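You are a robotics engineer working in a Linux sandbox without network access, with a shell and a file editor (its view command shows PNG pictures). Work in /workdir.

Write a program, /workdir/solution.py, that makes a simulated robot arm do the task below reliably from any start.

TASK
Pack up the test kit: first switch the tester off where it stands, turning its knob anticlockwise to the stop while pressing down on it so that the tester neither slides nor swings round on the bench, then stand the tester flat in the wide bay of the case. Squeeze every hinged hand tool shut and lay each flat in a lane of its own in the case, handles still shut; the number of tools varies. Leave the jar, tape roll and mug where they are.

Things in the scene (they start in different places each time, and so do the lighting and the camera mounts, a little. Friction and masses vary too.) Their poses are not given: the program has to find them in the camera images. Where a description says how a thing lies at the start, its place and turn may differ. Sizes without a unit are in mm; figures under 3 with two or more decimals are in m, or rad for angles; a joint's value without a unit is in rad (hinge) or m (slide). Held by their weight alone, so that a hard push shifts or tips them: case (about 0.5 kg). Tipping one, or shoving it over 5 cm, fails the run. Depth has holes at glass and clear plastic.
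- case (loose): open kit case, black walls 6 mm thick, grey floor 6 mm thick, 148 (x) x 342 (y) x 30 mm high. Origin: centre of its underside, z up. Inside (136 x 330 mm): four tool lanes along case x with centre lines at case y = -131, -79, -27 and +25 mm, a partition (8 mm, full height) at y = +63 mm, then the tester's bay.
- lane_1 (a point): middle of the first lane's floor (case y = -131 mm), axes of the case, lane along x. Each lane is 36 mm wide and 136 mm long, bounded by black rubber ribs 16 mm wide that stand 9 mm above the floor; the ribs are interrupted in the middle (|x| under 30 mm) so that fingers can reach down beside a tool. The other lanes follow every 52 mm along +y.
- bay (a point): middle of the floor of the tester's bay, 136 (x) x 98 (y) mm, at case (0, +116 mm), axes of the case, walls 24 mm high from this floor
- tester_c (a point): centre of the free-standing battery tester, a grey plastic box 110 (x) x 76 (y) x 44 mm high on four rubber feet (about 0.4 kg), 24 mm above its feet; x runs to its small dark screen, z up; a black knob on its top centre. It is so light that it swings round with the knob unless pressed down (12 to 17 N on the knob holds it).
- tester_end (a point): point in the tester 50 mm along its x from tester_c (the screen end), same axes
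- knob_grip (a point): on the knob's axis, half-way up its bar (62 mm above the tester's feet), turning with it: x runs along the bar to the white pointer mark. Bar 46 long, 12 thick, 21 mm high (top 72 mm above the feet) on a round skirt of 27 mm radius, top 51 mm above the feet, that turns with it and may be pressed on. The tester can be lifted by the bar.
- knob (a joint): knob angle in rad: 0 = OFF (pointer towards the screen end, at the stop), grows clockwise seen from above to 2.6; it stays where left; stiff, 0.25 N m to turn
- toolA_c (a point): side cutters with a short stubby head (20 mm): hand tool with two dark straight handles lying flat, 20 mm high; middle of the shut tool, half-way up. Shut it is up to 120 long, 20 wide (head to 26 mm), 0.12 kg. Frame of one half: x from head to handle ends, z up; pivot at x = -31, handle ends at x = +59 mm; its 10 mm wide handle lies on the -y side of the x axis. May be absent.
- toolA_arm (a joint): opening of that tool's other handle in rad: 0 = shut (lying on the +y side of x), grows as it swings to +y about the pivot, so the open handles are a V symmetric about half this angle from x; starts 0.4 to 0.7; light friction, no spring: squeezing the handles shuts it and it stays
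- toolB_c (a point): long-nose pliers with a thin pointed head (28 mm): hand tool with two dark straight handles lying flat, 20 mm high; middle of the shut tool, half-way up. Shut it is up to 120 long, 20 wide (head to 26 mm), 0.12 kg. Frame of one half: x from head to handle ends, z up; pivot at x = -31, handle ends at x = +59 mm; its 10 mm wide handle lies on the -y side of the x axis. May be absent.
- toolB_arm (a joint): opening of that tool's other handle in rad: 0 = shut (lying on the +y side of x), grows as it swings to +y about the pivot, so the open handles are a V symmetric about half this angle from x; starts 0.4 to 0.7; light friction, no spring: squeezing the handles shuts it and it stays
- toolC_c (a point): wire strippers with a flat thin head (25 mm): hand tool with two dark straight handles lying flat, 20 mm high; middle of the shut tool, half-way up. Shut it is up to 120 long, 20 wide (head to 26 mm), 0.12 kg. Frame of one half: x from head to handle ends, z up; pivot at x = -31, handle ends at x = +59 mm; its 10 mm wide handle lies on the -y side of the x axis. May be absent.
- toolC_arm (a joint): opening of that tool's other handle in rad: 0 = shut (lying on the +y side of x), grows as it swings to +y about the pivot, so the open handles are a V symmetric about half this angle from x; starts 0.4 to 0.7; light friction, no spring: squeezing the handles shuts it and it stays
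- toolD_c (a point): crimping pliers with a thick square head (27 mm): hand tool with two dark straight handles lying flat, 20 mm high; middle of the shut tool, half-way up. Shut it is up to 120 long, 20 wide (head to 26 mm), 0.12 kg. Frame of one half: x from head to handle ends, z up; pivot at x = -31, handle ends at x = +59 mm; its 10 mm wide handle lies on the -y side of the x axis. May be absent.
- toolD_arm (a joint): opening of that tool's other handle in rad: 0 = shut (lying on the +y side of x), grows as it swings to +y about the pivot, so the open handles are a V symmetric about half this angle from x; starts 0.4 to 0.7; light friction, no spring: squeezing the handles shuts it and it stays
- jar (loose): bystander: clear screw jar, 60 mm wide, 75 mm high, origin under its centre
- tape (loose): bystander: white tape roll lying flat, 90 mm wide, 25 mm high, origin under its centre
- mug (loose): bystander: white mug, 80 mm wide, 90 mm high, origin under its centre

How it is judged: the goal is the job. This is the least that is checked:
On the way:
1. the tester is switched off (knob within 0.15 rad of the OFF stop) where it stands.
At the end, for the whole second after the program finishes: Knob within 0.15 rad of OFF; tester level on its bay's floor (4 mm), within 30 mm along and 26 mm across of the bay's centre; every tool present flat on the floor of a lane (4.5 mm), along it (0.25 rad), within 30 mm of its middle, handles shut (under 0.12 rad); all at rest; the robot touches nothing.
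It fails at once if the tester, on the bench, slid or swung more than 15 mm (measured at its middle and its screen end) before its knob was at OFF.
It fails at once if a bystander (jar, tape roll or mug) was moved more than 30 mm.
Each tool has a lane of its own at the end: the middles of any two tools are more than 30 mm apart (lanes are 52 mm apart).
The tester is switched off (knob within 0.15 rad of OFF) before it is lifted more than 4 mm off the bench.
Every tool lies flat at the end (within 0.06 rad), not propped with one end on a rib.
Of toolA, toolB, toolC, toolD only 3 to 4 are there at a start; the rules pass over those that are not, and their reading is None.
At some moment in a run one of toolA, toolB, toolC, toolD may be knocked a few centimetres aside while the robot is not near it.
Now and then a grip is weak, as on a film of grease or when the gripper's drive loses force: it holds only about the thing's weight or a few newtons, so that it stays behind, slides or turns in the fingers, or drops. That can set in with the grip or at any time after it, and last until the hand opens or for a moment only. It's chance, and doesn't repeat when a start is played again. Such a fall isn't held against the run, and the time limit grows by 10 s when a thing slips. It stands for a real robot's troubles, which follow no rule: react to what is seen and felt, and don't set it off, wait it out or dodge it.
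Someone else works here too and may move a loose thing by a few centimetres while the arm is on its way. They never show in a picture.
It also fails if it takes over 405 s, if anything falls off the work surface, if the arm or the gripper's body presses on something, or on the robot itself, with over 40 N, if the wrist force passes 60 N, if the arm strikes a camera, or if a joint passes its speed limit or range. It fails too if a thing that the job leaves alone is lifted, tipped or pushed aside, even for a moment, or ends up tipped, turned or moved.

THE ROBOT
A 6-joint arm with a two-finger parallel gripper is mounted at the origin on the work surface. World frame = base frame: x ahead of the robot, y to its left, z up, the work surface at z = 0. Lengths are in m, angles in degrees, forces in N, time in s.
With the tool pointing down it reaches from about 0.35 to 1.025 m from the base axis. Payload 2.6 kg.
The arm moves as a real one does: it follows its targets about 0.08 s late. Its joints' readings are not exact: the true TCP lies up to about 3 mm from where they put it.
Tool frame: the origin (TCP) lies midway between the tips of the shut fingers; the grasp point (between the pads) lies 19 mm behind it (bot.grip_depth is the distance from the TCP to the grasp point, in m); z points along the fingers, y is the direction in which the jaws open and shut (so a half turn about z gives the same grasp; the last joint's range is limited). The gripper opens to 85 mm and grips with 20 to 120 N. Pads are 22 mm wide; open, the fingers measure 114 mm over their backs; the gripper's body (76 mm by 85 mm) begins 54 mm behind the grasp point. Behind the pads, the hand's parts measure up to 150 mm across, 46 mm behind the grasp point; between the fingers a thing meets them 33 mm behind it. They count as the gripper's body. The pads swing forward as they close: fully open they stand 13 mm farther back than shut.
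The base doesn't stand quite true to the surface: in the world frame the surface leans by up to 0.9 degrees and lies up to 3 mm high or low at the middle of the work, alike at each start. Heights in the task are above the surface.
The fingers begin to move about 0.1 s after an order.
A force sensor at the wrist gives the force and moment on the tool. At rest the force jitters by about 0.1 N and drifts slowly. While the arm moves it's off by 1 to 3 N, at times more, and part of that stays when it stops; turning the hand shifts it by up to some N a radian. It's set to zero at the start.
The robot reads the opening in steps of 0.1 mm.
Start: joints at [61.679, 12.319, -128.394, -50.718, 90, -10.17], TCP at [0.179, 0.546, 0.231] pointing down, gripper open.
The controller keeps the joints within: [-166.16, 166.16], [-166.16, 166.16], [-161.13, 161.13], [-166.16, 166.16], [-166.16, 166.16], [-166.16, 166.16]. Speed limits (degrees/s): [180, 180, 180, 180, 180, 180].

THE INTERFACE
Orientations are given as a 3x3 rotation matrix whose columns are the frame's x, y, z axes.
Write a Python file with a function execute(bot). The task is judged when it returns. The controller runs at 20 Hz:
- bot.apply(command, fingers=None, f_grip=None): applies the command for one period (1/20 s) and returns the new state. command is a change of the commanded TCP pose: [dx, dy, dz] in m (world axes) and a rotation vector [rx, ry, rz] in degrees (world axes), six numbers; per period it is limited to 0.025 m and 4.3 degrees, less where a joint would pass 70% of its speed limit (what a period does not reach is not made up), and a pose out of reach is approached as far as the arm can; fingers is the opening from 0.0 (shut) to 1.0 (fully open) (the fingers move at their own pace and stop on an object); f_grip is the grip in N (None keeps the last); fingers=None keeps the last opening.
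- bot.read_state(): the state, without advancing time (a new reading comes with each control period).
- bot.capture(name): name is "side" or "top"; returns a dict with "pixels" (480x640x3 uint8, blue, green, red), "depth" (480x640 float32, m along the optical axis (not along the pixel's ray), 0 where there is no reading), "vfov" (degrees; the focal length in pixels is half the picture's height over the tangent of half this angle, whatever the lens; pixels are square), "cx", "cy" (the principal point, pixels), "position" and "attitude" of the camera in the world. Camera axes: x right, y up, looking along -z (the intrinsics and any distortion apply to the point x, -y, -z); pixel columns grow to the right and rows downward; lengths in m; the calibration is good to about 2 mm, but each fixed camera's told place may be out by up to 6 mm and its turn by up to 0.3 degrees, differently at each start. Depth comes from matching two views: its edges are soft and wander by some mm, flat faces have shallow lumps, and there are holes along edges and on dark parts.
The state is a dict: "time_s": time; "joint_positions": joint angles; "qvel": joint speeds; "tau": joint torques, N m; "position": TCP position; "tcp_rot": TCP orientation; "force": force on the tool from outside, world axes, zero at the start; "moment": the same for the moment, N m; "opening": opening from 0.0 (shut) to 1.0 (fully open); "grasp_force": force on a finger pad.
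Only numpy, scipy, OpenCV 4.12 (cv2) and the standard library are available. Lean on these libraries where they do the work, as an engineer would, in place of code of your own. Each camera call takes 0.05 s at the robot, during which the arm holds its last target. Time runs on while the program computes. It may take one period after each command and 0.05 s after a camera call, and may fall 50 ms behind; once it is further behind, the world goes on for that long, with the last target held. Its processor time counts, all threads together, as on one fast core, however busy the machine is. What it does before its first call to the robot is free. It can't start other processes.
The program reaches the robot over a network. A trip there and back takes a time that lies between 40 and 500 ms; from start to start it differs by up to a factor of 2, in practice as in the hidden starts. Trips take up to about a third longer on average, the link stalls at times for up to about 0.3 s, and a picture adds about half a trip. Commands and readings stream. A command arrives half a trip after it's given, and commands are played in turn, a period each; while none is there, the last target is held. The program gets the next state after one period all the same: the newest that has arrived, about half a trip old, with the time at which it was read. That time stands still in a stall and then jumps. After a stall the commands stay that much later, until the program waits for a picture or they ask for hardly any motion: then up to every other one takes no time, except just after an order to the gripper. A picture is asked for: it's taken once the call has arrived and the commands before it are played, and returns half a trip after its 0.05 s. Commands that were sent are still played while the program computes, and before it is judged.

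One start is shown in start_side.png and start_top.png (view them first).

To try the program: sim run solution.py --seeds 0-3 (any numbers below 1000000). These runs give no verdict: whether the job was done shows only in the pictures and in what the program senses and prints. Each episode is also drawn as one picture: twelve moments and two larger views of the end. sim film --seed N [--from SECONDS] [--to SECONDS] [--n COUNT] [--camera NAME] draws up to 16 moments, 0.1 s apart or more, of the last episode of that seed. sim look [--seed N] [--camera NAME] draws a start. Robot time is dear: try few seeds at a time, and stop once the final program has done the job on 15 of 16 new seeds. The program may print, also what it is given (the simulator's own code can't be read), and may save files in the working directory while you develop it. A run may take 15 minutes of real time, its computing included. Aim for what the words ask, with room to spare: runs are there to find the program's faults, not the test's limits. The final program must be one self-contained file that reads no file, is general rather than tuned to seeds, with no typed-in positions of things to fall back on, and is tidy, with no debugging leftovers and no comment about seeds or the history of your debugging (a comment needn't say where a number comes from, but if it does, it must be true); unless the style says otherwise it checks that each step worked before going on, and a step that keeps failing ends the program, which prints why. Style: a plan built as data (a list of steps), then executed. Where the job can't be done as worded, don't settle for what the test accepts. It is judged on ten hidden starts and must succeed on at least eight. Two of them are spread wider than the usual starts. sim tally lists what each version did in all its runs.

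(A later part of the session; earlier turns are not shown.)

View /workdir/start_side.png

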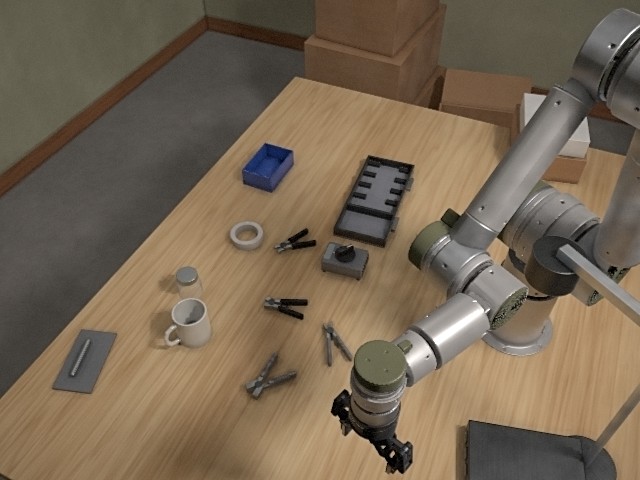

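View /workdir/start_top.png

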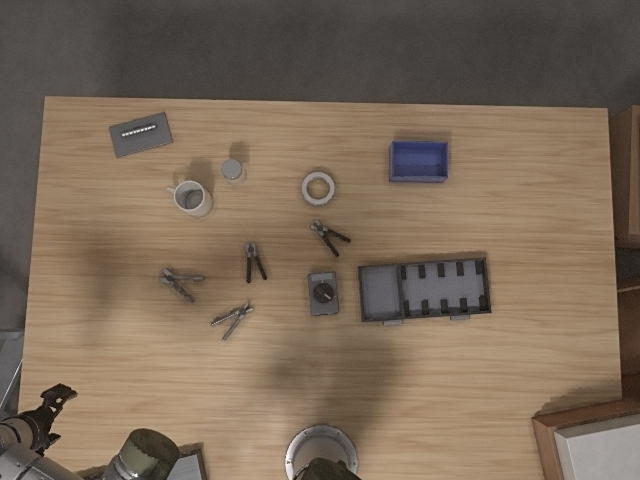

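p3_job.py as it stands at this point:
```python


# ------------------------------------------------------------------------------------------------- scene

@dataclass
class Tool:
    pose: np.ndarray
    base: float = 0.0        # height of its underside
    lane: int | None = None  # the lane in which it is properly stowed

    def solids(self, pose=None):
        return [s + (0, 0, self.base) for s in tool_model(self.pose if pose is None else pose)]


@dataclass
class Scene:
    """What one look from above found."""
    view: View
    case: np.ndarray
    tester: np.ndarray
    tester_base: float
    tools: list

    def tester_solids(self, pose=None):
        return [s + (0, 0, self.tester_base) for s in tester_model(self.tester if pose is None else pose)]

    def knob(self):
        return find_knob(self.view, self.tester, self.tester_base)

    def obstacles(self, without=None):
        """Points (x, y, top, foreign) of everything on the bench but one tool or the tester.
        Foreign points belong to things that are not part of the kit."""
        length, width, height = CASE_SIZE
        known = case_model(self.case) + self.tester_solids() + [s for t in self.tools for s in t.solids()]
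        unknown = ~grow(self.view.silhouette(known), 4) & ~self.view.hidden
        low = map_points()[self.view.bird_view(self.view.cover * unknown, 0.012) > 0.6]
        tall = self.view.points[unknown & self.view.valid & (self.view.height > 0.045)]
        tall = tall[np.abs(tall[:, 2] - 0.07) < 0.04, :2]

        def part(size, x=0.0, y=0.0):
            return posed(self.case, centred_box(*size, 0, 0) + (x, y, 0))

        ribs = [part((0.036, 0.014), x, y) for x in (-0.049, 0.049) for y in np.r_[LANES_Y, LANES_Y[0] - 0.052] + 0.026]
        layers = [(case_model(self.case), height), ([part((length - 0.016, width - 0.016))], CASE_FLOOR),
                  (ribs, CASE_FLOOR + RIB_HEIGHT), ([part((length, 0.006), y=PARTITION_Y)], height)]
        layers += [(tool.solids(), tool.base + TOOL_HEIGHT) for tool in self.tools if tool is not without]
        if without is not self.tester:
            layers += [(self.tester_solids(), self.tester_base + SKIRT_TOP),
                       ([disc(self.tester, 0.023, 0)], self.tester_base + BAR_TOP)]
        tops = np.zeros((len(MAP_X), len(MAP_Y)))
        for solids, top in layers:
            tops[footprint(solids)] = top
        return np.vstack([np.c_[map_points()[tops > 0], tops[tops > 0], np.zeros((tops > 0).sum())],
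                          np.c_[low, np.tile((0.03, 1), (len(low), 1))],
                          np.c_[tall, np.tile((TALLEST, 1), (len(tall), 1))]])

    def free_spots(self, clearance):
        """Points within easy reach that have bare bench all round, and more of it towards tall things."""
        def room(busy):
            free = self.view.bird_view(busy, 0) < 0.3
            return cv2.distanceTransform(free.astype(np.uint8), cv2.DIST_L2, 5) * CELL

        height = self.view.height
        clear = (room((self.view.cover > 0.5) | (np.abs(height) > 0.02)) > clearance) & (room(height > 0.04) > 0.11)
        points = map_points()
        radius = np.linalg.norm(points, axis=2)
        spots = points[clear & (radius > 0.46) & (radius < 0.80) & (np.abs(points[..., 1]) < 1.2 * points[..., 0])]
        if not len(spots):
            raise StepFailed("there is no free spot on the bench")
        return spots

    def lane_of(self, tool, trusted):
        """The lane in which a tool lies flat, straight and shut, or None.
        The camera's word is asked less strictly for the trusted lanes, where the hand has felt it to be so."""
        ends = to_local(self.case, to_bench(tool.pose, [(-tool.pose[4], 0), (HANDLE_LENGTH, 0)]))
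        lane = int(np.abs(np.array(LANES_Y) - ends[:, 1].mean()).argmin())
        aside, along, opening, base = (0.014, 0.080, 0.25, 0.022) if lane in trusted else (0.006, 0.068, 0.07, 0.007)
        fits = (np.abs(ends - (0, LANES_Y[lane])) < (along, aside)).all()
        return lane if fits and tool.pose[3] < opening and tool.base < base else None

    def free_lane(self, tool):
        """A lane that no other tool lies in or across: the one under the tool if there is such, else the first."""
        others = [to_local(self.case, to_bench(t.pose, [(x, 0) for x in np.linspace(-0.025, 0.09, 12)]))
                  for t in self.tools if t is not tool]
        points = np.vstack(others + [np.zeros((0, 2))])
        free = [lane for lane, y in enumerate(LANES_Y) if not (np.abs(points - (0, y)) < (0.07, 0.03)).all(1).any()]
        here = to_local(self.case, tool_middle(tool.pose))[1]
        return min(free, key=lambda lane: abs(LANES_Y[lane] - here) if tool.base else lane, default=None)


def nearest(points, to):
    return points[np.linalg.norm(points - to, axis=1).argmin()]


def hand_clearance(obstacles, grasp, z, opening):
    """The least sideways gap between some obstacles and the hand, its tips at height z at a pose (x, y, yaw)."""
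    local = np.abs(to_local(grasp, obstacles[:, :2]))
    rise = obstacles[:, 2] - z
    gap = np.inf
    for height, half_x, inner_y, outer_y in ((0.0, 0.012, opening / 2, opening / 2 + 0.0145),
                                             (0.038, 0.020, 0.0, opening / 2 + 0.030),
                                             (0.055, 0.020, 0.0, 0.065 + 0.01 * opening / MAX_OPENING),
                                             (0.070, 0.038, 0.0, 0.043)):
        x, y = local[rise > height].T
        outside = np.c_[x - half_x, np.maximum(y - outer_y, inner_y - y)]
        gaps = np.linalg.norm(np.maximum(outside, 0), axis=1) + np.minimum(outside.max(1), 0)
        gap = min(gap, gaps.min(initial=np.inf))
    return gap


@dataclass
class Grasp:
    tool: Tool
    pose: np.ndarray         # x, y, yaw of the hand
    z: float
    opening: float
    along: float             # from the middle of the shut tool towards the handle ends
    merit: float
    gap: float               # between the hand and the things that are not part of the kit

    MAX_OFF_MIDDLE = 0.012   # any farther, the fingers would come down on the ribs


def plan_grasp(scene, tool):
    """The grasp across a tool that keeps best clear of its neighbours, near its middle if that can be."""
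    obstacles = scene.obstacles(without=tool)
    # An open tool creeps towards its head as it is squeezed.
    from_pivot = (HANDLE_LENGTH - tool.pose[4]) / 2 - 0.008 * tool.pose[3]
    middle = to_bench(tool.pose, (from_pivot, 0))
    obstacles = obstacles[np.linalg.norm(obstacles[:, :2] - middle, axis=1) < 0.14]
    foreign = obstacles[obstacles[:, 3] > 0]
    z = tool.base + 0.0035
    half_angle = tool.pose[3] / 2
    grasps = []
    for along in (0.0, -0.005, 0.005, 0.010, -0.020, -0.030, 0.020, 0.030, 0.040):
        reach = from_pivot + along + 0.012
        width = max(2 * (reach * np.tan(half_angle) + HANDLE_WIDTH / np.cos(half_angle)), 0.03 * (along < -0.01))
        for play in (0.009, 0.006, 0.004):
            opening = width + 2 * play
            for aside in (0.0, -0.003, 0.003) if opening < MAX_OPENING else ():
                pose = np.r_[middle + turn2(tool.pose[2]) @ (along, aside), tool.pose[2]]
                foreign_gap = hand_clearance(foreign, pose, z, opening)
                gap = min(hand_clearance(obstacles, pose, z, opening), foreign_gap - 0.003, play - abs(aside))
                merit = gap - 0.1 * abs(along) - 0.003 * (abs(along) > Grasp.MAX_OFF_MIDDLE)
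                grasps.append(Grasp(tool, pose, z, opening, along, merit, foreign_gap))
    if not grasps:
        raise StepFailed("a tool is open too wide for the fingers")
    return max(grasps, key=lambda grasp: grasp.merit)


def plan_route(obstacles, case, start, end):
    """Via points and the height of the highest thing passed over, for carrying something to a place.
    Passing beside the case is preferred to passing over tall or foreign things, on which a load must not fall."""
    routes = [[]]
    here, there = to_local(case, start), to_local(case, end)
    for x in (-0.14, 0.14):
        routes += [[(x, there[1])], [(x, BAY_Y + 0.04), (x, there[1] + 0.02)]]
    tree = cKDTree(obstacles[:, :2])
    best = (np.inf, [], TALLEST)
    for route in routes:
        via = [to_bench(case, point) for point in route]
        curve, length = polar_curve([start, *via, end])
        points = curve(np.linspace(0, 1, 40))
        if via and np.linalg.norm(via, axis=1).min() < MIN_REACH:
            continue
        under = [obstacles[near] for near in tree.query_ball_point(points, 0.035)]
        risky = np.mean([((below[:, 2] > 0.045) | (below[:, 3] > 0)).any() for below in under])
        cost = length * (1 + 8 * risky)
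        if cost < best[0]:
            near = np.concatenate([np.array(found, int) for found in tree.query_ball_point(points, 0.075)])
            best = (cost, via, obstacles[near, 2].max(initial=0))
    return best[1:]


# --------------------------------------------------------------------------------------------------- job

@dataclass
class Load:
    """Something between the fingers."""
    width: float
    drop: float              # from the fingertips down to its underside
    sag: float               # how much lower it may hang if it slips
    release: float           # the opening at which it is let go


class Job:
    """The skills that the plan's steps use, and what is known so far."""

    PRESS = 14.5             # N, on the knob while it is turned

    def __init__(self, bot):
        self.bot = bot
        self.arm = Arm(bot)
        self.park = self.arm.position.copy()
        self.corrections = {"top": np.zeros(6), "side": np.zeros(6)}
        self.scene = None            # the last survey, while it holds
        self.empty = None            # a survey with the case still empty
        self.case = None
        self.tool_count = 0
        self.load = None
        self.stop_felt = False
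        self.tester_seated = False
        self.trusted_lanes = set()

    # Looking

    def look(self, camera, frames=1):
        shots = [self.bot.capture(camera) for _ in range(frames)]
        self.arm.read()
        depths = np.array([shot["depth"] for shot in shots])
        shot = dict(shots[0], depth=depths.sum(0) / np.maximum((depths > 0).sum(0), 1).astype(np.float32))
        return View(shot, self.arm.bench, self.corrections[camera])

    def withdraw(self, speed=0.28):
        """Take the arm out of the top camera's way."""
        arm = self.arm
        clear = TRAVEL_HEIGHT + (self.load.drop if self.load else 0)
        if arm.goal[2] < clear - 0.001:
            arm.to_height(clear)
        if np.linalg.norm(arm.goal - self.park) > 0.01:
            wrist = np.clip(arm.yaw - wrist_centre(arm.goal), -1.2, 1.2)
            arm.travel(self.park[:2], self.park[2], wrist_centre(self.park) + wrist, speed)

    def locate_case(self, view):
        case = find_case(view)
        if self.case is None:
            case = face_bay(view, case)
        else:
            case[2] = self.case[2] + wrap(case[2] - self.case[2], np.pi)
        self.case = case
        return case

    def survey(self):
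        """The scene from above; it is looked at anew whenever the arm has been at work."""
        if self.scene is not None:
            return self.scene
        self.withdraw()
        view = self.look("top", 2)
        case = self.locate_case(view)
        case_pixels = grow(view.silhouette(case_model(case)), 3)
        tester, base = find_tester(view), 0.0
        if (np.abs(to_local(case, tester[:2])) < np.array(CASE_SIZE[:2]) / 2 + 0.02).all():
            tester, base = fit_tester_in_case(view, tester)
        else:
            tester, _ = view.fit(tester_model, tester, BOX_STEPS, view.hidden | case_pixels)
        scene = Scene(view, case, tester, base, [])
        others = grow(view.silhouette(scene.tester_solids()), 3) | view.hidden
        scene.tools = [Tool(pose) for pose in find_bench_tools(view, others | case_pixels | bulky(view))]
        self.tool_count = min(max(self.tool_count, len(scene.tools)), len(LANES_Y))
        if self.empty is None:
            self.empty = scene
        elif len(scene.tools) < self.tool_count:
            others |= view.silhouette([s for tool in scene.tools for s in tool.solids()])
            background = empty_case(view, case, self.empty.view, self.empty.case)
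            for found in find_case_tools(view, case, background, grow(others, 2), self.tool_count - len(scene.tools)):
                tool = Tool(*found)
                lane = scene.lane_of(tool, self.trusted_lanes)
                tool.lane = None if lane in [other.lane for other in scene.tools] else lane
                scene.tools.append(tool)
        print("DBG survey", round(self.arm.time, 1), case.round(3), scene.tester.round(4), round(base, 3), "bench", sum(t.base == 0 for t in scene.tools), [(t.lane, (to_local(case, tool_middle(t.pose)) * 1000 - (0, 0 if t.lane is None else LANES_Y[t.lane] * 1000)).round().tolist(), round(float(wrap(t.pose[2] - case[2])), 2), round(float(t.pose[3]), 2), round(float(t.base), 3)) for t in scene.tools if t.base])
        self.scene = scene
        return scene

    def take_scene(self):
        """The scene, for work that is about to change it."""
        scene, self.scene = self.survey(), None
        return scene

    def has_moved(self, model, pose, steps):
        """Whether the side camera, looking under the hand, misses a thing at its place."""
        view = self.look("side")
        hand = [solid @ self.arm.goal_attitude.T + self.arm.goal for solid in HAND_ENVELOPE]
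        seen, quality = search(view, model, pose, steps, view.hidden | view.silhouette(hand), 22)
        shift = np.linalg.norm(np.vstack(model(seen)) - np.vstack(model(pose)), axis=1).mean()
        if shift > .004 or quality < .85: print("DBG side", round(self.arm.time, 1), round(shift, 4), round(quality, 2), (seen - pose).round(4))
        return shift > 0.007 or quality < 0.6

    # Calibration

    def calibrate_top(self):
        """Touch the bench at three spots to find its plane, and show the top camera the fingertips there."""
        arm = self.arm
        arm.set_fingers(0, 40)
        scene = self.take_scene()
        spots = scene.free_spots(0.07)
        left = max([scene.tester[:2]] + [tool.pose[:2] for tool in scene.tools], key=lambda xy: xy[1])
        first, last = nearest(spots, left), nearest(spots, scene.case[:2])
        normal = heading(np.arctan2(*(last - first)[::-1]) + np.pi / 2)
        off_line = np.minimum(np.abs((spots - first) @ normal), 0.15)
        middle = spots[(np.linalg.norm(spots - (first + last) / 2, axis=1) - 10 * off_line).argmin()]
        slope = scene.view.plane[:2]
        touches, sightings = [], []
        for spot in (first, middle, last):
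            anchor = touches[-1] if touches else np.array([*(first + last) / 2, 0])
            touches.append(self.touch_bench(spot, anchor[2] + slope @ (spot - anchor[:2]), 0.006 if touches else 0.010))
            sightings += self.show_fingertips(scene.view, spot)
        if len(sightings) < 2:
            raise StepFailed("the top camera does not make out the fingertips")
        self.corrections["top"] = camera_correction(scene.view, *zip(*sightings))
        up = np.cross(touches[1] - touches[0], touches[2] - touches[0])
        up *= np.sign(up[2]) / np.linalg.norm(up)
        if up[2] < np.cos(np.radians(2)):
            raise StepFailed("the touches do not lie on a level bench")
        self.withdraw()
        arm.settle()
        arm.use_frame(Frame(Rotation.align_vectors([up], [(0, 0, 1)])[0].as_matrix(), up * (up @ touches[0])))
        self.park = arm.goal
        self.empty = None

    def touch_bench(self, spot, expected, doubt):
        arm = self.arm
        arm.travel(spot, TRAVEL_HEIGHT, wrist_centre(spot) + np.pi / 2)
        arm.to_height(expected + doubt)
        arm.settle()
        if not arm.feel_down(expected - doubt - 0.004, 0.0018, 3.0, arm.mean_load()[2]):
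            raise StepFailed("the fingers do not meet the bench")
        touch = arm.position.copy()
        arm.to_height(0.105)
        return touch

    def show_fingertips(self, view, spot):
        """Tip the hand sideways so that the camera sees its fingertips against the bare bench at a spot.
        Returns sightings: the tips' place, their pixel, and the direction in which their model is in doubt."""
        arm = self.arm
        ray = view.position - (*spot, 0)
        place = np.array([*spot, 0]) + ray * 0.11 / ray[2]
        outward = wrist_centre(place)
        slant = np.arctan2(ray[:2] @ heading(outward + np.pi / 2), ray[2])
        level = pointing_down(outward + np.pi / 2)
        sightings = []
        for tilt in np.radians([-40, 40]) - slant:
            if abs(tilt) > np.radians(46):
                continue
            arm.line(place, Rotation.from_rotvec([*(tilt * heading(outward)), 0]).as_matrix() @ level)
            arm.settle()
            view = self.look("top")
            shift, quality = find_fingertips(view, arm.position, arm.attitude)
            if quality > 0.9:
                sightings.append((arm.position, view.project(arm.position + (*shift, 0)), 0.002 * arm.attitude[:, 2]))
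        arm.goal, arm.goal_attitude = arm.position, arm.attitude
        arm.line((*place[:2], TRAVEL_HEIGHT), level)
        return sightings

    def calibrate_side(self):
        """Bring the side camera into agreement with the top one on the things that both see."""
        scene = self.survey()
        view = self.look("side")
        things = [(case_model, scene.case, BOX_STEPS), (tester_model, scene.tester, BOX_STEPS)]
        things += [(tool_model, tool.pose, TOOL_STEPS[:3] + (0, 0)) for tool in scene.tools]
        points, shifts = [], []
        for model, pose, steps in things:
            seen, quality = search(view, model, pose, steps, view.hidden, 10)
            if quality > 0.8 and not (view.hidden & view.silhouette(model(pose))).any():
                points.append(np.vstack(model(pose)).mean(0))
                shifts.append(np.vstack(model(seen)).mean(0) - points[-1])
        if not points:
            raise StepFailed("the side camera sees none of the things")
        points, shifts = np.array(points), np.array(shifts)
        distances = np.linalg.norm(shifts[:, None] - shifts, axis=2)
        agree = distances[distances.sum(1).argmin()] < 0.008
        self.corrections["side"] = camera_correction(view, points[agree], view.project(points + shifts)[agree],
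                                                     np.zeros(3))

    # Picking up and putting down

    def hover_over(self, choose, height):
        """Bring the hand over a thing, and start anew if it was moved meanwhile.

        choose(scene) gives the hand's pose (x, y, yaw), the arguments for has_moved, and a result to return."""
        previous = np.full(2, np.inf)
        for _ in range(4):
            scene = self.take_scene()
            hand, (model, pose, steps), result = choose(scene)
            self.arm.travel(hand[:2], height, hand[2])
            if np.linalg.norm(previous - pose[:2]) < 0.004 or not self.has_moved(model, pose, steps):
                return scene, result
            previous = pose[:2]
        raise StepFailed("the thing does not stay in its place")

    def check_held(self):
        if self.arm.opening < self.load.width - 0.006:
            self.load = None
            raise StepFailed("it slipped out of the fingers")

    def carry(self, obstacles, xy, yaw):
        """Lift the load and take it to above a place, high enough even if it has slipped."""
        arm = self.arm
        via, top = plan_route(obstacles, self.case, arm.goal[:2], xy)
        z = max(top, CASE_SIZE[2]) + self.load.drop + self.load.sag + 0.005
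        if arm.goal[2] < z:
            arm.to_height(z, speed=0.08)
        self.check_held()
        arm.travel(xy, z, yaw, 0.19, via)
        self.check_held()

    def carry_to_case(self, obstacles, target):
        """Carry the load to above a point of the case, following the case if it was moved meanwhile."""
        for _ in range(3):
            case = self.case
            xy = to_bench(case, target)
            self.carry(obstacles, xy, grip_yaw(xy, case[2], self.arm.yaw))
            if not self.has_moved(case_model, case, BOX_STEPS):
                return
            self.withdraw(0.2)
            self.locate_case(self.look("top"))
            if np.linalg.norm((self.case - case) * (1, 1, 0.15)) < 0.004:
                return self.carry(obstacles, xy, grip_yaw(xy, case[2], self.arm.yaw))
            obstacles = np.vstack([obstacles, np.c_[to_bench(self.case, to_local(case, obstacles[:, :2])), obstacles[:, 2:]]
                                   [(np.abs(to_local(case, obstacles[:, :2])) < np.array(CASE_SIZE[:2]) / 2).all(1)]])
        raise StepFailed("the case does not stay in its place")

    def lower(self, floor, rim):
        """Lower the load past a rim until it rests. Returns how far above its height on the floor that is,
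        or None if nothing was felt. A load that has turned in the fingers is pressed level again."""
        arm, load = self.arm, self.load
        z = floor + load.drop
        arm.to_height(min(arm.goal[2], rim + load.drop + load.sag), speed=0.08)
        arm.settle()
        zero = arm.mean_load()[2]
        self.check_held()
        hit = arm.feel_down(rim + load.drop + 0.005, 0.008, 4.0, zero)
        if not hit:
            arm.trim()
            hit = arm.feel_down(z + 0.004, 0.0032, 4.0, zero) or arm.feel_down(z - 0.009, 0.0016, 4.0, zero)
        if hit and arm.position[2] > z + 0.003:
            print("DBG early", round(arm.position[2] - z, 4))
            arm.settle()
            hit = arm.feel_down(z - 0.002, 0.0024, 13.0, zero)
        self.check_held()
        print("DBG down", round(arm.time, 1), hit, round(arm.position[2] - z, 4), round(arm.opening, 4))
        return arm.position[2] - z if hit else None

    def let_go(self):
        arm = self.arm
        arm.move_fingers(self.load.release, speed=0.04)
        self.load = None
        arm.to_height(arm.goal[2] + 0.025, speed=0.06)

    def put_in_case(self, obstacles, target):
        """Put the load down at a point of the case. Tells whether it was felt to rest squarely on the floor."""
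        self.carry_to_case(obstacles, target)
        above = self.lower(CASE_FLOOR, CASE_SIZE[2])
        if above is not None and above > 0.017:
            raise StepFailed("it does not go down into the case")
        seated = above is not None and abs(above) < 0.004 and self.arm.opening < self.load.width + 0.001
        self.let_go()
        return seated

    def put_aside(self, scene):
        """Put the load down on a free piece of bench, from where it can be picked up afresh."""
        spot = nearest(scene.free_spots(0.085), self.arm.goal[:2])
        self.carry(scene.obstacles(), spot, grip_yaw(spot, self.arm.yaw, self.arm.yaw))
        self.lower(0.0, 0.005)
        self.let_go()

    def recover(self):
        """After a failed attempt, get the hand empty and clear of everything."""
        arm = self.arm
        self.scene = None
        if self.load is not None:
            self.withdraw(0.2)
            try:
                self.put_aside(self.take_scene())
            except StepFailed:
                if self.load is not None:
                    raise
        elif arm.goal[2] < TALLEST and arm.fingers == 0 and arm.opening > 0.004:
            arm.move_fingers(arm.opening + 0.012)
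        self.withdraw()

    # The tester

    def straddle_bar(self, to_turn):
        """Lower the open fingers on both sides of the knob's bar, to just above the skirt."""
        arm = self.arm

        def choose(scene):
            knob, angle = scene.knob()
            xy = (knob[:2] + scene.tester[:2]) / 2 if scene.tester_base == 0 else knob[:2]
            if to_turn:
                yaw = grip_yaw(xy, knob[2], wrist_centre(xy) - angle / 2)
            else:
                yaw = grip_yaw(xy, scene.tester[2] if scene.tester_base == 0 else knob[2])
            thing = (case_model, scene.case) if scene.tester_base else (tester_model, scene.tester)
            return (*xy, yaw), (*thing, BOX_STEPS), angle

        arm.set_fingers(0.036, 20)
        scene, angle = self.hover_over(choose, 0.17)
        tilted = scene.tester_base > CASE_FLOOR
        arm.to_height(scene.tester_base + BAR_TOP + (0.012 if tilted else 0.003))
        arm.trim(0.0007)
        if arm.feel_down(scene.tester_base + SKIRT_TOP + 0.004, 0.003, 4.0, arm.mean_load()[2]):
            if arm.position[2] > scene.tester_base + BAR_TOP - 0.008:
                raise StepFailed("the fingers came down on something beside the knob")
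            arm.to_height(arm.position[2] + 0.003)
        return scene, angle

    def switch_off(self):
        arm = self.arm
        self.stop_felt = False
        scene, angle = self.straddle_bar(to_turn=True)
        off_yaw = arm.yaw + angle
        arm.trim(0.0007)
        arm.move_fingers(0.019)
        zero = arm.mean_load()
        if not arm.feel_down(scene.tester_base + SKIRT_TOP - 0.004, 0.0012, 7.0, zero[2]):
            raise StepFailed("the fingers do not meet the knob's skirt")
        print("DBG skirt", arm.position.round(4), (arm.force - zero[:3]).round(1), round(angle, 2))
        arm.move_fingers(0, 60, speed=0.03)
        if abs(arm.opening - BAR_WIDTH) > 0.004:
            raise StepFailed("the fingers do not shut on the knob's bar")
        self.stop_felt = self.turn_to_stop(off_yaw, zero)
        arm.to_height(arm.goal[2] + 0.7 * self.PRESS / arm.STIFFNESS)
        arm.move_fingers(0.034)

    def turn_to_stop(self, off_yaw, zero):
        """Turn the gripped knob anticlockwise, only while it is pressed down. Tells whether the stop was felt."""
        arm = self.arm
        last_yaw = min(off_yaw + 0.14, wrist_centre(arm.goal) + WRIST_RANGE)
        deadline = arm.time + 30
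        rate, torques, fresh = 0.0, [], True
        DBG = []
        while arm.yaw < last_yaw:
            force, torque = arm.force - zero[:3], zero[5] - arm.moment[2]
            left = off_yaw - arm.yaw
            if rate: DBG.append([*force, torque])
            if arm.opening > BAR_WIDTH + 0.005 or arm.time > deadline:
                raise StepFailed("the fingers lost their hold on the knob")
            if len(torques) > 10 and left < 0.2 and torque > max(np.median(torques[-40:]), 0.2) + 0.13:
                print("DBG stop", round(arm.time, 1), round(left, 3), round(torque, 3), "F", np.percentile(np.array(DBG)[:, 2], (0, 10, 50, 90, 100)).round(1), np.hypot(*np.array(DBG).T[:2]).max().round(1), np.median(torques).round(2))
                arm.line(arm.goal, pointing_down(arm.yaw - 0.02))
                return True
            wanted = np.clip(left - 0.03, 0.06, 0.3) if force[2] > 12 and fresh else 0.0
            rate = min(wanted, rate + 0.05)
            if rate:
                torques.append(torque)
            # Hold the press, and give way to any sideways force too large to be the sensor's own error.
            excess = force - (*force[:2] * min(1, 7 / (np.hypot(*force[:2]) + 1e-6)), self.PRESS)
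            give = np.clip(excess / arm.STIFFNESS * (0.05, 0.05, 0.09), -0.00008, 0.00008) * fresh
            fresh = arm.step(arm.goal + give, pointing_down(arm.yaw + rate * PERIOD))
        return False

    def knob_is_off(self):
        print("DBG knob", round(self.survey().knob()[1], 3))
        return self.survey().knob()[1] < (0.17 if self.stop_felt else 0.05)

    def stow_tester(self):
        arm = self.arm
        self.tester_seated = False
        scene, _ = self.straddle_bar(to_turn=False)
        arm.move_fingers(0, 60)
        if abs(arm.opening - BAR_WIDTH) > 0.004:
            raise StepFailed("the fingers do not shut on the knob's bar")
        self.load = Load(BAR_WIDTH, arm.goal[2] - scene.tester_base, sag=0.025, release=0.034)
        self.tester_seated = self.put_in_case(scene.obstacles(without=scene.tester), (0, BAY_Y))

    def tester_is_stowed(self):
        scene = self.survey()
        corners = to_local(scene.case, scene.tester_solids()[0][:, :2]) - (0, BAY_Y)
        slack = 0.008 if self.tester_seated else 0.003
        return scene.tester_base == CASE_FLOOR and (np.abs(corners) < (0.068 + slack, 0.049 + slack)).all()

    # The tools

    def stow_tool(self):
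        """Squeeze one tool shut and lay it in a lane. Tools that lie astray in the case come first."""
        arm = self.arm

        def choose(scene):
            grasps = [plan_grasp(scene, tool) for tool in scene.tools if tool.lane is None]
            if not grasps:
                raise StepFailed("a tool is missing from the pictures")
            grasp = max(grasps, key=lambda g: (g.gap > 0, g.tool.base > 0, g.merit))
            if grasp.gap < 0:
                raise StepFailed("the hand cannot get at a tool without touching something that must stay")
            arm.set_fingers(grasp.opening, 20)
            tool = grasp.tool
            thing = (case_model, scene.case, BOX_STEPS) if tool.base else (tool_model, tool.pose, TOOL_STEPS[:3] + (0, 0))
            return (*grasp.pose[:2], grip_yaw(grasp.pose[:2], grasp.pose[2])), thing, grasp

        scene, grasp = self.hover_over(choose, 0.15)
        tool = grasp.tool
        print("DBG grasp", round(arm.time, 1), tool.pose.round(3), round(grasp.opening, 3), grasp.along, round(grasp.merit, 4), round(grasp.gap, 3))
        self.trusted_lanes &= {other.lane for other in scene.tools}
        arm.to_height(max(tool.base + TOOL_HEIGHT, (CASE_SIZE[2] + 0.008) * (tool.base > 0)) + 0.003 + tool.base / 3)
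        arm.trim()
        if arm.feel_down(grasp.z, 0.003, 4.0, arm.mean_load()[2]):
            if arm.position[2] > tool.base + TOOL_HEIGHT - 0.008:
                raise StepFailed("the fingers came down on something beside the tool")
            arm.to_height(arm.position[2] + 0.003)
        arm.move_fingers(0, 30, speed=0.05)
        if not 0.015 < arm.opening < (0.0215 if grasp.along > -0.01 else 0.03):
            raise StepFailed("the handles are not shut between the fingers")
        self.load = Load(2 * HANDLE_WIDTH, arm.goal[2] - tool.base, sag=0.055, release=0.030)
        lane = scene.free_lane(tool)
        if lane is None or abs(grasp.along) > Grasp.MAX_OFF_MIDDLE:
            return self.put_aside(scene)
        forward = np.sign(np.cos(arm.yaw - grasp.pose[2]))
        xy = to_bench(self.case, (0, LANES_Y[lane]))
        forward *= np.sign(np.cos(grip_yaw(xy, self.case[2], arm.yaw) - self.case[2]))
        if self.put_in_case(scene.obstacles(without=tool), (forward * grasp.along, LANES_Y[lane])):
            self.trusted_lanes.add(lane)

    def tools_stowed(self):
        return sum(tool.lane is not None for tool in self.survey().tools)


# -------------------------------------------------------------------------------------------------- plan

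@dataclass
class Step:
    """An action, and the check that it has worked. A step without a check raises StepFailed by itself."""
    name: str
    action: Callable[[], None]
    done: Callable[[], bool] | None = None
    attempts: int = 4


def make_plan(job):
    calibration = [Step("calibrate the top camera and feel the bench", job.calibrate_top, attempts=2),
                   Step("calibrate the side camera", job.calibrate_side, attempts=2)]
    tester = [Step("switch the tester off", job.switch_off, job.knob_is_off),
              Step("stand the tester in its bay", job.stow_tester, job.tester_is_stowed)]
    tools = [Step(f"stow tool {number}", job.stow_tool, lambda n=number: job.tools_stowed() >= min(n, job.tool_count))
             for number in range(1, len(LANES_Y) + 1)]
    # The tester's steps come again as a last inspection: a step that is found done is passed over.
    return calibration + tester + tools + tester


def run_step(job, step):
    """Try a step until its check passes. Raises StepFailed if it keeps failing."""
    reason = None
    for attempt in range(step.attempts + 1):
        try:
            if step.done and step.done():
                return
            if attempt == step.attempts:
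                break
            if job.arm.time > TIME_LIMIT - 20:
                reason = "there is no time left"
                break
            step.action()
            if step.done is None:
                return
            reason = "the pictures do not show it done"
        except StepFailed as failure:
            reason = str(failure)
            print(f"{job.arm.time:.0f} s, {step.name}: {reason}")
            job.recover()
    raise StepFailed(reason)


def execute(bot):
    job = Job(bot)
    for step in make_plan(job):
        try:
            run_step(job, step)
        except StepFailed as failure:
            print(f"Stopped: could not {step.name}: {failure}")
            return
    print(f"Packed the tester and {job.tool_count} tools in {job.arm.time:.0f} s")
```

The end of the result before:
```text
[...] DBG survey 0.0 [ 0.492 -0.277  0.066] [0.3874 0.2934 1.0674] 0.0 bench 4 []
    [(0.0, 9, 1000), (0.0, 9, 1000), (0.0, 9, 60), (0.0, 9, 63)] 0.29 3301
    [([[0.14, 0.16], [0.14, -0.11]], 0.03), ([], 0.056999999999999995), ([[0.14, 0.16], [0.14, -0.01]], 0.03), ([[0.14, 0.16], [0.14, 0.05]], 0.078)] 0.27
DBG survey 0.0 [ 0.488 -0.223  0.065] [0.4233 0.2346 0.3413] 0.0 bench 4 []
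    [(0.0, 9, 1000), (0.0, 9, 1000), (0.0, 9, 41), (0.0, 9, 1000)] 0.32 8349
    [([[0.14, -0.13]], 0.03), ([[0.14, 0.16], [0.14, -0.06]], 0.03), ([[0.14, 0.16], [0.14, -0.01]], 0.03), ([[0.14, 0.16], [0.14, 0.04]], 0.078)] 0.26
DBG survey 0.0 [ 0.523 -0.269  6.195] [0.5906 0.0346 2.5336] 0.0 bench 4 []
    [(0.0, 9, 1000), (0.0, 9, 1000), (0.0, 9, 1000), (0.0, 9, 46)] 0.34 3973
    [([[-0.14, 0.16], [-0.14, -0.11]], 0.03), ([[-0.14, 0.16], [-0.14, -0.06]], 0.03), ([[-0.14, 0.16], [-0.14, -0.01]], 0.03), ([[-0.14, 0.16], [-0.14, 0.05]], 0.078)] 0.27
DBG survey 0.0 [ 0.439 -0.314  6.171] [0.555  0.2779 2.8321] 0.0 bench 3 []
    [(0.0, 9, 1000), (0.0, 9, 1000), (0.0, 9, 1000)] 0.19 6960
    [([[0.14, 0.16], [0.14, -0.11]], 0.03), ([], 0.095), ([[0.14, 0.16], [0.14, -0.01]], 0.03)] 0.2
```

```bash
cd /workdir; python3 - <<'E'
s=open('p3_job.py').read()
a=s.index("        clear = (room("); b=s.index("    def lane_of")
s=s[:a]+'''        points = map_points()
        radius = np.linalg.norm(points, axis=2)
        usable = (radius > 0.46) & (radius < 0.80) & (np.abs(points[..., 1]) < 1.2 * points[..., 0])
        free = room((self.view.cover > 0.5) | (np.abs(height) > 0.02)) * (usable & (room(height > 0.04) > 0.11))
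        if free.max() < 0.06:
            raise StepFailed("there is no free spot on the bench")
        return points[free > min(clearance, 0.9 * free.max())]

'''+s[b:]
s=s.replace("free_spots(0.07)","free_spots(0.06)")
open('p3_job.py','w').write(s)
E
cat p1_vision.py p2_arm.py p3_job.py rec.py > dev.py; time sim run dev.py --seeds 1-4
```

```text
seed 1: ran (231.98 s, 9.02 s of it while the program computed)
  peaks (forces smoothed over 0.04 s; joint_speed as a share of its limit): {'wrist_N': 29.06, 'joint_speed': 0.63}; upsets: ['toolC knocked at 40.1 s']
  printed:
    DBG survey 0.6 [ 0.463 -0.268  0.107] [0.493  0.0106 2.2378] 0.0 bench 4 []
    DBG cam [ 0.76 -1.51  1.15 -1.07 -0.62 -0.9   0.04] [-0.21  0.03  0.29 -0.44 -0.1   0.26  0.13  0.08]
    DBG survey 36.9 [ 0.468 -0.279  0.104] [4.9810e-01 9.0000e-04 2.2289e+00] 0.0 bench 4 []
    DBG cam [ 0.11 -0.06  0.61 -0.03 -1.17 -0.03  0.  ] [-0.16  0.16  0.14  0.14  0.15  0.32  0.17 -0.13 -0.35 -0.54]
    DBG knob 1.705
    DBG skirt [0.4982 0.0006 0.0509] [-6.2  0.5  9.1] 1.71
    DBG stop 68.0 -0.036 0.343 F [10.9 15.  18.7 20.7 24.4] 18.5 0.23
    DBG survey 73.0 [ 0.468 -0.279  0.104] [4.9850e-01 1.3000e-03 2.2503e+00] 0.0 bench 4 []
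    DBG knob 0.018
    DBG down 92.8 True -0.0001 0.0105
    DBG survey 98.9 [ 0.468 -0.28   0.103] [ 0.4577 -0.1601  0.0943] 0.006 bench 4 []
    DBG grasp 102.6 [0.357 0.274 2.894 0.429 0.021] 0.057 0.0 0.009 inf
    DBG down 124.8 True 0.0004 0.0188
    DBG survey 131.9 [ 0.468 -0.279  0.103] [ 0.4576 -0.16    0.0934] 0.006 bench 3 [(0, [-0.0, 1.0], -3.12, 0.0, 0.006)]
    DBG grasp 134.8 [0.444 0.228 1.528 0.67  0.024] 0.067 0.0 0.009 inf
    DBG down 156.5 True 0.0002 0.0188
    DBG survey 163.3 [ 0.468 -0.28   0.103] [ 0.4576 -0.1599  0.0945] 0.006 bench 2 [(1, [2.0, 1.0], -0.02, 0.01, 0.006), (0, [0.0, 2.0], -3.13, 0.0, 0.006)]
    DBG grasp 166.8 [0.523 0.144 1.486 0.545 0.016] 0.064 0.0 0.009 inf
    DBG down 187.7 True 0.0002 0.0188
    DBG survey 194.2 [ 0.468 -0.28   0.103] [ 0.4576 -0.1599  0.0937] 0.006 bench 1 [(1, [2.0, 1.0], -0.02, 0.01, 0.006), (0, [-0.0, 2.0], -3.12, 0.0, 0.006), (2, [3.0, 2.0], -0.01, 0.01, 0.006)]
    DBG grasp 199.4 [0.689 0.126 1.815 0.466 0.02 ] 0.059 0.0 0.009 0.013
    DBG down 222.9 True -0.0003 0.0188
    DBG survey 229.2 [ 0.468 -0.279  0.103] [ 0.4577 -0.1608  0.0977] 0.006 bench 0 [(1, [2.0, 1.0], -0.02, 0.01, 0.006), (2, [3.0, 1.0], -0.03, 0.0, 0.006), (0, [0.0, 2.0], -3.12, 0.0, 0.006), (3, [1.0, 1.0], -3.14, 0.01, 0.006)]
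    DBG knob -0.04
    Packed the tester and 4 tools in 229 s
    saved data/r2969.pkl
seed 2: ran (246.84 s, 8.97 s of it while the program computed)
  peaks (forces smoothed over 0.04 s; joint_speed as a share of its limit): {'wrist_N': 25.57, 'joint_speed': 0.41}; upsets: ['tester was moved 19 mm at 2.9 s', 'toolD knocked at 70.9 s']
  printed:
    DBG survey 0.9 [ 0.54  -0.328  6.184] [0.4111 0.3686 2.7024] 0.0 bench 4 []
    DBG cam [-0.78 -0.3  -0.3  -0.25  0.68 -0.79  0.15] [ 0.08 -0.16  0.03 -0.32 -0.06  0.41 -0.03  0.12]
    DBG survey 41.4 [ 0.533 -0.331  6.182] [0.4234 0.3556 2.7053] 0.0 bench 4 []
    DBG cam [-0.64 -0.85  0.64 -0.66  0.36 -2.16  0.  ] [-0.21 -0.   -0.54 -0.37  0.43  0.44  0.57 -0.05 -0.08  0.14 -0.05 -0.18]
    DBG knob 1.173
    DBG skirt [0.4238 0.3561 0.0511] [-4.2 -2.6  8.2] 1.17
    DBG stop 68.7 -0.058 0.418 F [11.6 12.8 14.  15.6 16.4] 8.9 0.25
    DBG survey 72.8 [ 0.533 -0.331  6.183] [0.4232 0.3553 2.7418] 0.0 bench 4 []
    DBG knob -0.08
    DBG down 95.4 True 0.0006 0.0105
    DBG survey 102.0 [ 0.534 -0.331  6.181] [ 0.5462 -0.2085  3.0239] 0.006 bench 4 []
    DBG grasp 105.2 [0.399 0.19  1.138 0.405 0.026] 0.055 0.0 0.009 inf
    DBG down 129.0 True 0.0008 0.0188
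    DBG survey 136.7 [ 0.533 -0.331  6.181] [ 0.5461 -0.208   3.0264] 0.006 bench 3 [(0, [4.0, -1.0], 0.02, 0.0, 0.006)]
    DBG grasp 140.8 [ 0.479 -0.051  0.824  0.52   0.018] 0.062 0.0 0.009 inf
    DBG down 163.4 True 0.0007 0.0188
    DBG survey 170.8 [ 0.533 -0.331  6.182] [ 0.5462 -0.2078  3.0275] 0.006 bench 2 [(1, [3.0, 0.0], -0.07, 0.0, 0.006), (0, [4.0, -1.0], 0.02, 0.0, 0.006)]
    DBG grasp 174.7 [0.571 0.187 3.593 0.568 0.02 ] 0.064 0.0 0.009 inf
    DBG down 198.2 True 0.0006 0.0188
    DBG survey 205.4 [ 0.533 -0.331  6.181] [ 0.5462 -0.2081  3.0214] 0.006 bench 1 [(1, [3.0, 0.0], -0.08, 0.0, 0.006), (0, [4.0, 2.0], -0.01, 0.02, 0.006), (2, [3.0, 1.0], 3.13, 0.02, 0.006)]
    DBG grasp 210.3 [0.601 0.284 1.971 0.409 0.019] 0.057 0.0 0.009 0.045
    DBG down 236.9 True -0.0002 0.0188
    DBG survey 243.9 [ 0.533 -0.331  6.182] [ 0.5467 -0.2114  3.0207] 0.006 bench 0 [(1, [3.0, 1.0], -0.08, 0.0, 0.006), (3, [-0.0, 3.0], -3.13, 0.03, 0.006), (0, [4.0, -1.0], 0.02, 0.0, 0.006), (2, [3.0, 2.0], 3.13, 0.02, 0.006)]
    DBG knob -0.079
    Packed the tester and 4 tools in 244 s
    saved data/r7963.pkl
seed 3: ran (216.22 s, 7.49 s of it while the program computed)
  peaks (forces smoothed over 0.04 s; joint_speed as a share of its limit): {'wrist_N': 27.55, 'joint_speed': 0.38}; upsets: ['tester was moved 25 mm at 3.6 s', 'toolC knocked at 33.4 s']
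  printed:
    DBG survey 0.8 [ 0.465 -0.203  0.021] [0.626  0.0093 0.671 ] 0.0 bench 3 []
    DBG cam [ 0.13  0.28 -0.32  0.32 -0.   -0.9   0.09] [ 0.08 -0.36  0.02 -0.28 -0.28  0.45  0.15 -0.36  0.01  0.55]
    DBG survey 44.5 [ 0.465 -0.201  0.017] [0.6135 0.033  0.6776] 0.0 bench 3 []
    DBG cam [ 0.54 -0.68 -0.33  0.85 -0.86 -1.13  0.  ] [-0.2   0.22  0.21  0.16  0.07  0.58  0.13 -0.64 -0.23 -0.28]
    DBG knob 1.971
    DBG skirt [0.6139 0.0319 0.0509] [-6.9  0.7 10.4] 1.97
    DBG stop 76.5 -0.035 0.406 F [11.9 13.7 15.6 19.8 21. ] 15.4 0.25
    DBG survey 81.9 [ 0.465 -0.201  0.016] [0.6137 0.0313 0.6917] 0.0 bench 3 []
    DBG knob 0.008
    DBG side 95.2 0.0048 0.95 [-0.0033 -0.0032 -0.0121]
    DBG down 105.5 True 0.0001 0.0105
    DBG survey 111.5 [ 0.465 -0.201  0.017] [ 0.4642 -0.0833  0.0016] 0.006 bench 3 []
    DBG grasp 114.8 [0.453 0.117 4.135 0.377 0.018] 0.056 0.0 0.009 inf
    DBG down 138.3 True 0.0006 0.0188
    DBG survey 145.3 [ 0.465 -0.201  0.015] [ 0.4642 -0.0833  0.0036] 0.006 bench 2 [(0, [1.0, -1.0], -3.08, 0.02, 0.006)]
    DBG grasp 150.7 [0.559 0.154 2.152 0.473 0.018] 0.06 0.0 0.009 inf
    DBG down 172.9 True 0.0009 0.0188
    DBG survey 179.6 [ 0.465 -0.201  0.015] [ 0.4642 -0.0831 -0.0022] 0.006 bench 1 [(0, [1.0, -0.0], -3.09, 0.0, 0.006), (1, [1.0, -1.0], -3.09, 0.0, 0.006)]
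    DBG grasp 183.8 [0.583 0.328 2.876 0.577 0.019] 0.064 0.0 0.009 inf
    DBG down 206.7 True 0.0008 0.0188
    DBG survey 213.3 [ 0.465 -0.201  0.017] [ 0.4642 -0.0832 -0.001 ] 0.006 bench 0 [(0, [1.0, -0.0], -3.1, 0.0, 0.006), (2, [3.0, 1.0], 3.14, 0.02, 0.006), (1, [0.0, -0.0], -3.11, 0.0, 0.006)]
    DBG knob 0.027
    Packed the tester and 3 tools in 213 s
    saved data/r8361.pkl
seed 4: ran (240.39 s, 9.58 s of it while the program computed)
  peaks (forces smoothed over 0.04 s; joint_speed as a share of its limit): {'wrist_N': 27.05, 'joint_speed': 0.45}
  printed:
    DBG survey 0.8 [ 0.528 -0.234  6.176] [0.4394 0.4836 1.327 ] 0.0 bench 4 []
    DBG cam [ 0.62 -0.21  1.24 -0.1  -0.6   0.83  0.1 ] [-0.11  0.16  0.13 -0.43 -0.19  0.24  0.18 -0.02]
    DBG survey 38.9 [ 0.534 -0.236  6.179] [0.4423 0.4827 1.3272] 0.0 bench 4 []
    DBG cam [ 0.5  -0.3   0.43 -0.46 -1.29 -1.39  0.  ] [-0.06 -0.01 -0.15 -0.68  0.04  0.7   0.09  0.34 -0.07 -0.01  0.13 -0.4 ]
    DBG knob 1.684
    DBG side 44.1 0.004 0.93 [ 0.0038 -0.0005  0.0283]
    DBG skirt [0.4425 0.4828 0.0509] [-4.4 -3.7  8.3] 1.68
    DBG stop 65.9 -0.035 0.33 F [11.8 13.  14.3 15.3 15.9] 11.7 0.21
    DBG survey 69.7 [ 0.534 -0.236  6.179] [0.4431 0.4822 1.3377] 0.0 bench 4 []
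    DBG knob 0.022
    DBG down 93.1 True -0.0002 0.0105
    DBG survey 99.3 [ 0.534 -0.236  6.176] [ 0.5469 -0.1183  3.042 ] 0.006 bench 4 []
    DBG grasp 103.7 [0.352 0.314 5.327 0.429 0.023] 0.057 0.0 0.009 inf
    DBG down 129.1 True -0.0004 0.0188
    DBG survey 136.3 [ 0.534 -0.236  6.177] [ 0.547  -0.1183  3.0426] 0.006 bench 3 [(0, [3.0, 1.0], -0.03, 0.02, 0.006)]
    DBG grasp 139.4 [0.491 0.294 0.995 0.646 0.02 ] 0.067 0.0 0.009 inf
    DBG down 162.4 True 0.001 0.0188
    DBG survey 169.2 [ 0.534 -0.236  6.177] [ 0.5469 -0.1183  3.043 ] 0.006 bench 2 [(0, [3.0, 1.0], -0.03, 0.02, 0.006), (1, [-1.0, 3.0], 0.05, 0.0, 0.006)]
    DBG grasp 173.5 [0.542 0.21  5.757 0.526 0.017] 0.062 0.0 0.009 inf
    DBG down 195.4 True 0.0009 0.0188
    DBG survey 202.1 [ 0.534 -0.236  6.177] [ 0.5469 -0.1183  3.0434] 0.006 bench 1 [(0, [3.0, 1.0], -0.03, 0.02, 0.006), (1, [-1.0, 0.0], -0.02, 0.02, 0.006), (2, [1.0, 1.0], -0.01, 0.0, 0.006)]
    DBG grasp 206.4 [ 0.696 -0.013  2.655  0.475  0.019] 0.06 0.0 0.009 0.031
    DBG down 230.4 True -0.0003 0.0188
    DBG survey 236.8 [ 0.534 -0.236  6.177] [ 0.5471 -0.1184  3.0417] 0.006 bench 0 [(0, [3.0, 1.0], -0.03, 0.02, 0.006), (2, [1.0, 1.0], -0.02, 0.0, 0.006), (1, [1.0, 0.0], -0.02, 0.02, 0.006), (3, [1.0, 2.0], 3.13, 0.0, 0.006)]
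    DBG knob -0.006
    Packed the tester and 4 tools in 237 s
    saved data/r3971.pkl
seed 1 drawn, picture: /workdir/pics/film_19_1.png
seed 2 drawn, picture: /workdir/pics/film_19_2.png
seed 3 drawn, picture: /workdir/pics/film_19_3.png
seed 4 drawn, picture: /workdir/pics/film_19_4.png
4 run

real	4m50.790s
user	0m0.030s
sys	0m0.008s
```

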